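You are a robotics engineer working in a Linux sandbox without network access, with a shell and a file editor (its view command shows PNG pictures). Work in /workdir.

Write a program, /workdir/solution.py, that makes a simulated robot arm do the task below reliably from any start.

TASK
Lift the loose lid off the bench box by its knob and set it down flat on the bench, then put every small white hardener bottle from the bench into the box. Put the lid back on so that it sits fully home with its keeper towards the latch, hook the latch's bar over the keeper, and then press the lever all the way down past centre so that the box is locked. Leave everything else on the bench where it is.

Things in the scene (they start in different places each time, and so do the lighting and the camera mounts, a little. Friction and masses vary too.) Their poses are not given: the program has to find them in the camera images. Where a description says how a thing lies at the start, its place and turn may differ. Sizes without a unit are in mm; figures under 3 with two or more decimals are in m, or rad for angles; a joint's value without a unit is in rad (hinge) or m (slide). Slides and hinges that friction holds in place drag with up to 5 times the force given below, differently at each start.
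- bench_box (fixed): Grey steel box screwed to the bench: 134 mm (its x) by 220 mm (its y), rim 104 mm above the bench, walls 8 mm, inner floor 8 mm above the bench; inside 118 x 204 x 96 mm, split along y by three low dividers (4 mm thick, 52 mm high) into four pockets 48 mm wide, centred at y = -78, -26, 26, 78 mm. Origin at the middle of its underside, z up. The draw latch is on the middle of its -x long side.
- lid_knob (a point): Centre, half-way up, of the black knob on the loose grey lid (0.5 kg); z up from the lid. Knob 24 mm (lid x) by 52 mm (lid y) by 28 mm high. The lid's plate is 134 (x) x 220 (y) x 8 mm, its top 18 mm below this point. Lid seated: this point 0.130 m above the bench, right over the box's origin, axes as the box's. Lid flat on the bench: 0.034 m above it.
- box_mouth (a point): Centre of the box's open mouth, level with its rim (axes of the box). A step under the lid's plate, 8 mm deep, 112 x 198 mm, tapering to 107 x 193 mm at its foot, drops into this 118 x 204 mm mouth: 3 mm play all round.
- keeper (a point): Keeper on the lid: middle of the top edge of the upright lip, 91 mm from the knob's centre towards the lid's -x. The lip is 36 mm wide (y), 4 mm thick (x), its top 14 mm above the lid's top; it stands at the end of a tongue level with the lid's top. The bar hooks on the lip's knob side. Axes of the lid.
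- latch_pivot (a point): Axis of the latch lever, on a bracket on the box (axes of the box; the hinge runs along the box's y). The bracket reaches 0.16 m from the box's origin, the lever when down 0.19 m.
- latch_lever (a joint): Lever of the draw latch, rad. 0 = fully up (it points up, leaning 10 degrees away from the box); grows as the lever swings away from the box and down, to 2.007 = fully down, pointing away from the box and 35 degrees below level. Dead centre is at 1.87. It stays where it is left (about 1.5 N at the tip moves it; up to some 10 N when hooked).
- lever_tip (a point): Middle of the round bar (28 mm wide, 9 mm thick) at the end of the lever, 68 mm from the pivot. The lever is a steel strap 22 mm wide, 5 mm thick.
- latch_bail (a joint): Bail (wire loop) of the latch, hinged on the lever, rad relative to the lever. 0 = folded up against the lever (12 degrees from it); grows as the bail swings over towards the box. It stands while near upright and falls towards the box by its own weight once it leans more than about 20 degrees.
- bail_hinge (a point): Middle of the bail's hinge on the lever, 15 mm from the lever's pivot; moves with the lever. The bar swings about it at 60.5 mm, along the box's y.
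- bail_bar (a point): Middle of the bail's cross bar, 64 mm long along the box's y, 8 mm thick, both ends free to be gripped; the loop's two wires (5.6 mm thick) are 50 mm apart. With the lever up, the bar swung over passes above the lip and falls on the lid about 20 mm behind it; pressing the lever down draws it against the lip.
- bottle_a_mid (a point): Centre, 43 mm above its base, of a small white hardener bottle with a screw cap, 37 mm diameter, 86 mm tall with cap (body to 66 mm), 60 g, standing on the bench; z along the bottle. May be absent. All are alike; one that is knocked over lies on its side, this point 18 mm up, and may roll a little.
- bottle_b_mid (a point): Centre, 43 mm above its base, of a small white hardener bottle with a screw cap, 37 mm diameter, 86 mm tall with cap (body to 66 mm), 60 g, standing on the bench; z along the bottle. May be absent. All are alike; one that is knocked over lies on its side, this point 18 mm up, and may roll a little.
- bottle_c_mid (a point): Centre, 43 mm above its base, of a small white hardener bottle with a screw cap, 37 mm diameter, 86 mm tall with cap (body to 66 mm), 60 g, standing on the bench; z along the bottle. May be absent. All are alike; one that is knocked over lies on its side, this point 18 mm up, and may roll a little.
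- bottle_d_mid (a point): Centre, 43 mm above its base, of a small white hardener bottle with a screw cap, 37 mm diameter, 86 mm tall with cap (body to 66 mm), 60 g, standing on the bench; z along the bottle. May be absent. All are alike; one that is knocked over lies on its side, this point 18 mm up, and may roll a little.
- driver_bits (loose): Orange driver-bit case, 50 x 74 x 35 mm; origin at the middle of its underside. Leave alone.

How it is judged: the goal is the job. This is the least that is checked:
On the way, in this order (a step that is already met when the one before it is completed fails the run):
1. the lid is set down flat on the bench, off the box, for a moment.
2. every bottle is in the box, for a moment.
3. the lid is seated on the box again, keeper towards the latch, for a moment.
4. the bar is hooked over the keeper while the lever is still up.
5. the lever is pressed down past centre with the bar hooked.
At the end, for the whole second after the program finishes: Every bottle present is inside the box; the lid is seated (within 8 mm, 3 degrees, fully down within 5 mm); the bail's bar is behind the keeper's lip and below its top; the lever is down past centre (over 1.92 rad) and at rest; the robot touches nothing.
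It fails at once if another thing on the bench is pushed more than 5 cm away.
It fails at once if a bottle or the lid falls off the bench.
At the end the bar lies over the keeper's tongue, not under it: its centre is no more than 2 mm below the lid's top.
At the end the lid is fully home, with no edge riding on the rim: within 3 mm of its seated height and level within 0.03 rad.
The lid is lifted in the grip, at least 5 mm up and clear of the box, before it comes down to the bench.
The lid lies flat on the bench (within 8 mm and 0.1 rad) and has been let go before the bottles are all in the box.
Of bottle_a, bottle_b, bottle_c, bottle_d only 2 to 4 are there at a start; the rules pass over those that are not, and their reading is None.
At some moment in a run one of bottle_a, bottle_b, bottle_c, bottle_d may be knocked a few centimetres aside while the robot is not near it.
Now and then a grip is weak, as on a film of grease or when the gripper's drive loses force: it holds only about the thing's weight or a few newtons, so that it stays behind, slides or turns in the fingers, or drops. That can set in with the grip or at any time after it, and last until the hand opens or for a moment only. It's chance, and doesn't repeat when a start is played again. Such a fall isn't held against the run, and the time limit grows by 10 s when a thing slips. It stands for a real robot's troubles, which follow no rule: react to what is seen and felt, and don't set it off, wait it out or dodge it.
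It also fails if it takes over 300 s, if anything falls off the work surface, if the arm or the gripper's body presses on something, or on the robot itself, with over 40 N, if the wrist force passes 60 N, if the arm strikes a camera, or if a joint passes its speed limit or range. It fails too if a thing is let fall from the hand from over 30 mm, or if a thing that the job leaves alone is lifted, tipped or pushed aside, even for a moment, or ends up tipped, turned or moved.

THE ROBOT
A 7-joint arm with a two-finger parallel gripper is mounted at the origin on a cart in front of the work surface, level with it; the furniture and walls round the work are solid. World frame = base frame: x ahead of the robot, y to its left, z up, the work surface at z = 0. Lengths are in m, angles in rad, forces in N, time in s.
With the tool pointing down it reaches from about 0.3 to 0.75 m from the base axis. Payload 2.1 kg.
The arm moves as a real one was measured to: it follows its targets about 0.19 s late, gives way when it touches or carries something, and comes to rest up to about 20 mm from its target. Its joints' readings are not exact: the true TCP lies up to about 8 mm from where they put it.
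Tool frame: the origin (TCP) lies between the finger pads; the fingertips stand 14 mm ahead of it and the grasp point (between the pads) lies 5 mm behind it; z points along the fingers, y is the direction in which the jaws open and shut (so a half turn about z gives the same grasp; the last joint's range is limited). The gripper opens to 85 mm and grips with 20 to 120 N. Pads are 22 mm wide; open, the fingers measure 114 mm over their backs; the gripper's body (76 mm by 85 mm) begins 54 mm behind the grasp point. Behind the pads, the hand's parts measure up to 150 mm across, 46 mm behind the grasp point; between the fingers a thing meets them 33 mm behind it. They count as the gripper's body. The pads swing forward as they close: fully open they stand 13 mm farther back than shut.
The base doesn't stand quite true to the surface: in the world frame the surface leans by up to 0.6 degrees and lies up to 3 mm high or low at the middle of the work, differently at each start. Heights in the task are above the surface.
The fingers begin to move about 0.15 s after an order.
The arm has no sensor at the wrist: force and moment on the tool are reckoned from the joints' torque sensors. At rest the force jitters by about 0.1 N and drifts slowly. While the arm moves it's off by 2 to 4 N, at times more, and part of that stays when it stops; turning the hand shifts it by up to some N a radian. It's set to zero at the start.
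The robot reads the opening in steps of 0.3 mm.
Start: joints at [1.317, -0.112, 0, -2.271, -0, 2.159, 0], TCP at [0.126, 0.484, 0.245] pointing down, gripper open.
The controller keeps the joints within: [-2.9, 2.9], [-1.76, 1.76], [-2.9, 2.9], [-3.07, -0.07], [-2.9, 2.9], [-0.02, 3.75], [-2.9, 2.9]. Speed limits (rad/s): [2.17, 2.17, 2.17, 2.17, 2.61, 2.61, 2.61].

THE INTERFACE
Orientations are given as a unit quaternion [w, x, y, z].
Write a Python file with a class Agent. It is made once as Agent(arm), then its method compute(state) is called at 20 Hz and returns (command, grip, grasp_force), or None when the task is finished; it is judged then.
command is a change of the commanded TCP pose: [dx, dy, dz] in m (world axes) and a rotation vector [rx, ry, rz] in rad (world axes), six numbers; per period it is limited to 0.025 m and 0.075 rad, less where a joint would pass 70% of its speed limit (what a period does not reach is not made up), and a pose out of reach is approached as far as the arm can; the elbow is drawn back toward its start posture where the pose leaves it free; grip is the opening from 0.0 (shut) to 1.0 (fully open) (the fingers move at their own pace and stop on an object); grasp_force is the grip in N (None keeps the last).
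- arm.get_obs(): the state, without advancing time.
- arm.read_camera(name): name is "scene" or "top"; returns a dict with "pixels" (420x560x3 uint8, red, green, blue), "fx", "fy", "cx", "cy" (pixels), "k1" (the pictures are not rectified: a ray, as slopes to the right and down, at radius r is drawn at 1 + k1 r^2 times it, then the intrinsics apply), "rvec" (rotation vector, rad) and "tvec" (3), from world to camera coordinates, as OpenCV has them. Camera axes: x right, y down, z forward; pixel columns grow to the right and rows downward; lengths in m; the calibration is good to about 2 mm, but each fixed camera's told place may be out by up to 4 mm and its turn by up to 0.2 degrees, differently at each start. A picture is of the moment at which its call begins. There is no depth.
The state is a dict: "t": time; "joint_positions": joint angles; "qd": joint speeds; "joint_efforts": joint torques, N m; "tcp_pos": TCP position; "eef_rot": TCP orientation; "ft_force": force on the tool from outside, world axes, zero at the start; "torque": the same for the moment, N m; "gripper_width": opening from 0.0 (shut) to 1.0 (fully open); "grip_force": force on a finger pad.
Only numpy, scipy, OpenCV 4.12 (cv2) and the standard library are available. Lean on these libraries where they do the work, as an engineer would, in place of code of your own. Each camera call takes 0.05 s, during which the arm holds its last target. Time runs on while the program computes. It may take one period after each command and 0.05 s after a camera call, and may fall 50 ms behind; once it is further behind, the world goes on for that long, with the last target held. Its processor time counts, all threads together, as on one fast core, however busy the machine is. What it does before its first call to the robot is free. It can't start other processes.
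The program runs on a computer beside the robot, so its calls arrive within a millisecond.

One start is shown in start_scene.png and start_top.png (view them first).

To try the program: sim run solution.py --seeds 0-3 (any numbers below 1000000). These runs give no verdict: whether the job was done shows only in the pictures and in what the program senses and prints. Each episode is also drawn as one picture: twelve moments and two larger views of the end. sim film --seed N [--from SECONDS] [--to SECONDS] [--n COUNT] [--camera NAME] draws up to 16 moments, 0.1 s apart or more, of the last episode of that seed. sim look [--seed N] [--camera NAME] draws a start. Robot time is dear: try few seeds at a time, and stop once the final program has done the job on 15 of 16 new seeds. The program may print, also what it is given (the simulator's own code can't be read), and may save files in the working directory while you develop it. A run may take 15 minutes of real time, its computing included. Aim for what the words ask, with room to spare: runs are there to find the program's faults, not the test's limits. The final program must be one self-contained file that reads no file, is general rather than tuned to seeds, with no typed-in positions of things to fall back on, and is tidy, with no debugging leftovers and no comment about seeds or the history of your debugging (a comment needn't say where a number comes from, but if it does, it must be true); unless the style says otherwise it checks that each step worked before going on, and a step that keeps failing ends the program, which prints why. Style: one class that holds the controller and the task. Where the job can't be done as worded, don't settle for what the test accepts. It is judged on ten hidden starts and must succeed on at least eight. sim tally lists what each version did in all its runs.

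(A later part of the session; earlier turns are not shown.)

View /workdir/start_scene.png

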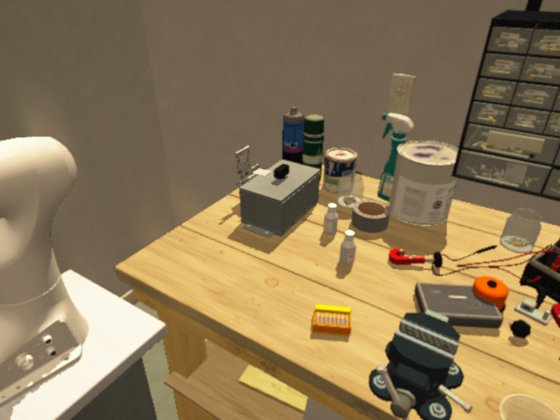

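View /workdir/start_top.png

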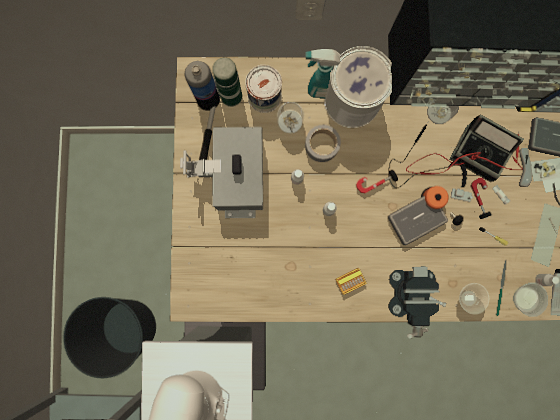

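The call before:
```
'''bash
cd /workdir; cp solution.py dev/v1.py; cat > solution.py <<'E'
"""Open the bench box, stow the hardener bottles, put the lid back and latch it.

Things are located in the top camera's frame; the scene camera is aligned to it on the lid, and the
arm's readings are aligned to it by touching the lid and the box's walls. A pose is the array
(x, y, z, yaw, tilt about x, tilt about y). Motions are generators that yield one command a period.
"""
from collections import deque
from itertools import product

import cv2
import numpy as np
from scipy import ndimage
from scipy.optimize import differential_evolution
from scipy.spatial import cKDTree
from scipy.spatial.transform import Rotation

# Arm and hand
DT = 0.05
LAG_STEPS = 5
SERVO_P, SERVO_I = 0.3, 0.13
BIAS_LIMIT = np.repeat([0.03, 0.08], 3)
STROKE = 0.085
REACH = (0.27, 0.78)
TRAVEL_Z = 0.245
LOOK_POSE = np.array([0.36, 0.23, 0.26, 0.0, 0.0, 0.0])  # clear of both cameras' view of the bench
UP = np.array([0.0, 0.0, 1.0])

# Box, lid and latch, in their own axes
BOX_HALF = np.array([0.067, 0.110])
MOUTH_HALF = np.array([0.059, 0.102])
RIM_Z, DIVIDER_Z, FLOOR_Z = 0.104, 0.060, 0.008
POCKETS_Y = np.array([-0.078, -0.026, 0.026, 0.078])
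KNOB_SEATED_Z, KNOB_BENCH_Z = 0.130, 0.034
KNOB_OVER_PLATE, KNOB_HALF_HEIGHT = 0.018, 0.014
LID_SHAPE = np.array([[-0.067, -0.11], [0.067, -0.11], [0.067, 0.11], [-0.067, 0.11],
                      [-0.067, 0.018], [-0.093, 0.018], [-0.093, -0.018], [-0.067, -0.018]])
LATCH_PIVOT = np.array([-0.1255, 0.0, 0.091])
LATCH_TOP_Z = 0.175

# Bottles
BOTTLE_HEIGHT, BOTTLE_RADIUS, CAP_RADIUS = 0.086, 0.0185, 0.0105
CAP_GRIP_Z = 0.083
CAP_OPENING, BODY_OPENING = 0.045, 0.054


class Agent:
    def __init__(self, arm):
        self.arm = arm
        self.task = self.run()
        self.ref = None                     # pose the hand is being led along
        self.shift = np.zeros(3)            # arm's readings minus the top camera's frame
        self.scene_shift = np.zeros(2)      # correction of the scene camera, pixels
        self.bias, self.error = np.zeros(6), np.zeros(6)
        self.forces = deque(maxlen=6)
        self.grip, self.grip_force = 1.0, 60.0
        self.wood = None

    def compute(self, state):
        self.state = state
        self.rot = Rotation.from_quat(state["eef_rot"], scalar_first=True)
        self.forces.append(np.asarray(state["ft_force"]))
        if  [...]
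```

```text
0 4 [-0.0508 -0.2347  0.034 ] [ 0.336 -0.08  -0.146] bar 0.47 0.63
1 2 [ 0.0029 -0.2503  0.034 ] [ 0.356  -0.136  -0.1295] bar 0.45 1.11
2 4 [-0.0401 -0.2325  0.034 ] [ 0.34   -0.112  -0.1252] bar 0.50 0.92
3 2 [ 0.0034 -0.2374  0.034 ] [ 0.352  -0.2     0.0273] bar 0.51 0.80
4 3 [ 0.0008 -0.2539  0.034 ] [ 0.348  -0.116  -0.3854] bar 0.39 0.76
5 2 [ 0.0211 -0.2821  0.034 ] [ 0.372  -0.128  -1.6391] bar 0.66 0.77
6 4 [ 0.0013 -0.2418  0.034 ] [ 0.34   -0.14   -0.0323] bar 0.55 0.87
7 3 [ 0.0174 -0.2702  0.034 ] [ 0.352  -0.156  -2.6897] bar 0.66 0.75
8 3 [ 0.0006 -0.2524  0.034 ] [ 0.348  -0.124  -0.1751] bar 0.70 0.58
9 4 [-0.0332 -0.2506  0.034 ] [ 0.348  -0.18   -0.1859] bar 0.69 0.57
10 4 [ 0.0042 -0.2781  0.034 ] [ 0.352  -0.128  -2.7265] bar 0.41 0.65
11 4 [-0.0272 -0.2578  0.034 ] [ 0.36   -0.12   -0.6642] bar 0.49 0.58
  0.0 s  box at [ 0.561 -0.164], 4 bottles
   1 lid [ 0.3451 -0.0672  0.034  -0.4299  0.      0.    ] 0.51 0.65 bar 0.99 st 4 in 0 ([], []) 0.50
   2 lid [ 0.3452 -0.0672  0.034  -0.4291  0.      0.    ] 0.51 0.67 bar 1.00 st 4 in 0 ([], []) 0.47
   3 lid [ 0.3451 -0.0671  0.034  -0.4291  0.      0.    ] 0.51 0.67 bar 1.00 st 3 in 1 ([], []) 0.35
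   4 lid [ 0.3454 -0.0671  0.034  -0.4305  0.      0.    ] 0.51 0.67 bar 0.99 st 2 in 2 ([], []) 0.36
   5 lid [ 0.3451 -0.0671  0.034  -0.4288  0.      0.    ] 0.51 0.68 bar 1.00 st 1 in 3 ([], []) 0.38
   6 lid [ 0.3451 -0.0671  0.034  -0.4298  0.      0.    ] 0.51 0.66 bar 0.99 st 0 in 4 ([], [])[array([ 0.4359, -1.706 ]), array([ 0.2911, -0.4809]), array([ 1.95  , -7.5785]), array([ 2.4815, -2.3317])] 0.40
  0.0 s  bar 0.0 0.99
   7 lid [ 0.5607 -0.1636  0.13   -1.7168  0.      0.    ] 0.42 0.50 bar 0.99 0.45
  0.0 s  bar 35.0 0.05
   8 lid [ 0.5607 -0.1638  0.13   -1.7169  0.      0.    ] 0.42 0.50 bar 0.05 0.57
  0.0 s  bar 29.7 0.04
   10 lid [ 0.5616 -0.1603  0.13   -1.7166  0.      0.    ] 0.41 0.46 bar 0.04 0.46
  0.0 s  box at [ 0.604 -0.1  ], 2 bottles
   1 lid [ 0.3543 -0.0649  0.034  -0.1227  0.      0.    ] 0.40 0.62 bar 0.99 st 2 in 0 ([], []) 0.55
   2 lid [ 0.3545 -0.065   0.034  -0.1242  0.      0.    ] 0.40 0.62 bar 0.98 st 2 in 0 ([], []) 0.56
   3 lid [ 0.3543 -0.0649  0.034  -0.1243  0.      0.    ] 0.40 0.61 bar 1.01 st 1 in 1 ([], []) 0.52
   4 lid [ 0.3538 -0.0647  0.034  -0.131   0.      0.    ] 0.39 0.60 bar 1.00 st 0 in 2 ([], [])[array([-1.921 , -3.3298]), array([ 0.5195, -2.4506])] 0.53
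  0.0 s  bar 0.0 0.99
   5 lid [ 0.3547 -0.0643  0.034  -0.1561  0.      0.    ] 0.44 0.66 bar 0.99 0.33
  0.0 s  bar 28.6 0.10
   6 lid [ 0.3547 -0.0643  0.034  -0.1562  0.      0.    ] 0.44 0.65 bar 0.10 0.35
  0.0 s  bar 53.2 0.02
   8 lid [ 0.3549 -0.0643  0.034  -0.1551  0.      0.    ] 0.44 0.66 bar 0.02 0.35
  0.0 s  box at [ 0.655 -0.126], 2 bottles
   1 lid [ 0.3744 -0.0839  0.034  -1.6501  0.      0.    ] 0.35 0.58 bar 0.99 st 2 in 0 ([], []) 0.69
   2 lid [ 0.3744 -0.084   0.034  -1.6494  0.      0.    ] 0.35 0.58 bar 1.00 st 2 in 0 ([], []) 0.56
   3 lid [ 0.3744 -0.0839  0.034  -1.6496  0.      0.    ] 0.35 0.58 bar 1.00 st 1 in 1 ([], []) 0.52
   4 lid [ 0.3744 -0.0839  0.034  -1.6497  0.      0.    ] 0.35 0.58 bar 0.99 st 0 in 2 ([], [])[array([ 0.6827, -4.4587]), array([33.9057, -1.4585])] 0.51
  0.0 s  bar 0.0 1.00
   5 lid [ 0.655  -0.1281  0.13   -1.6419  0.      0.    ] 0.36 0.41 bar 1.00 0.45
  0.0 s  bar 48.2 0.20
   6 lid [ 0.6552 -0.1282  0.13   -1.6423  0.      0.    ] 0.36 0.41 bar 0.20 0.36
  0.0 s  bar 77.1 0.08
   8 lid [ 0.6566 -0.1259  0.13   -1.6143  0.      0.    ] 0.35 0.36 bar 0.08 0.58
  0.0 s  box at [ 0.6   -0.194], 4 bottles
   1 lid [ 0.3853 -0.0726  0.034  -0.9774  0.      0.    ] 0.41 0.67 bar 0.95 st 4 in 0 ([], []) 0.50
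   2 lid [ 0.3854 -0.0724  0.034  -0.9758  0.      0.    ] 0.42 0.67 bar 0.95 st 4 in 0 ([], []) 0.38
   3 lid [ 0.3853 -0.0725  0.034  -0.9774  0.      0.    ] 0.41 0.67 bar 0.95 st 3 in 1 ([], []) 0.40
   4 lid [ 0.3854 -0.0725  0.034  -0.9771  0.      0.    ] 0.41 0.67 bar 0.96 st 2 in 2 ([], []) 0.47
   5 lid [ 0.3853 -0.0726  0.034  -0.9775  0.      0.    ] 0.41 0.67 bar 0.95 st 2 in 2 ([], []) 0.39
   6 lid [ 0.3853 -0.0726  0.034  -0.9775  0.      0.    ] 0.41 0.66 bar 0.95 st 2 in 2 ([], [])[array([-1.5748, -2.6749]), array([-2.3266, -0.6446])] 0.38
  0.0 s  bar 0.0 0.96
   7 lid [ 0.3856 -0.072   0.034  -1.0023  0.      0.    ] 0.40 0.66 bar 0.96 0.21
  0.0 s  bar 12.6 0.05
   8 lid [ 0.3855 -0.072   0.034  -1.0005  0.      0.    ] 0.40 0.67 bar 0.05 0.22
  0.0 s  bar 42.9 0.02
   10 lid [ 0.3856 -0.0719  0.034  -1.0005  0.      0.    ] 0.40 0.66 bar 0.02 0.24
  0.0 s  box at [ 0.611 -0.183], 4 bottles
   1 lid [ 0.3747 -0.0848  0.034  -0.6769  0.      0.    ] 0.39 0.60 bar 0.98 st 4 in 0 ([], []) 0.76
   2 lid [ 0.3729 -0.0833  0.034  -0.6725  0.      0.    ] 0.39 0.59 bar 0.97 st 4 in 0 ([], []) 0.57
   3 lid [ 0.3747 -0.0848  0.034  -0.6766  0.      0.    ] 0.39 0.59 bar 0.99 st 3 in 1 ([], []) 0.55
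   4 lid [ 0.3747 -0.0848  0.034  -0.6772  0.      0.    ] 0.39 0.59 bar 0.97 st 2 in 2 ([], []) 0.55
   5 lid [ 0.3727 -0.0832  0.034  -0.6714  0.      0.    ] 0.39 0.58 bar 0.99 st 1 in 3 ([], []) 0.62
   6 lid [ 0.3746 -0.0848  0.034  -0.6766  0.      0.    ] 0.39 0.60 bar 0.97 st 0 in 4 ([], [])[array([-0.5661, -4.928 ]), array([-0.3397, -4.0641]), array([ 2.8842, -1.2836]), array([0.5322, 0.5911])] 0.56
  0.0 s  bar 0.0 0.99
   7 lid [ 0.6136 -0.1838  0.13   -1.7117  0.      0.    ] 0.44 0.50 bar 0.99 0.57
  0.0 s  bar 53.8 0.11
   8 lid [ 0.6136 -0.1839  0.13   -1.711   0.      0.    ] 0.44 0.50 bar 0.11 0.65
  0.0 s  bar 45.4 0.31
   10 lid [ 0.6137 -0.1811  0.13   -1.7179  0.      0.    ] 0.42 0.45 bar 0.31 0.60
```

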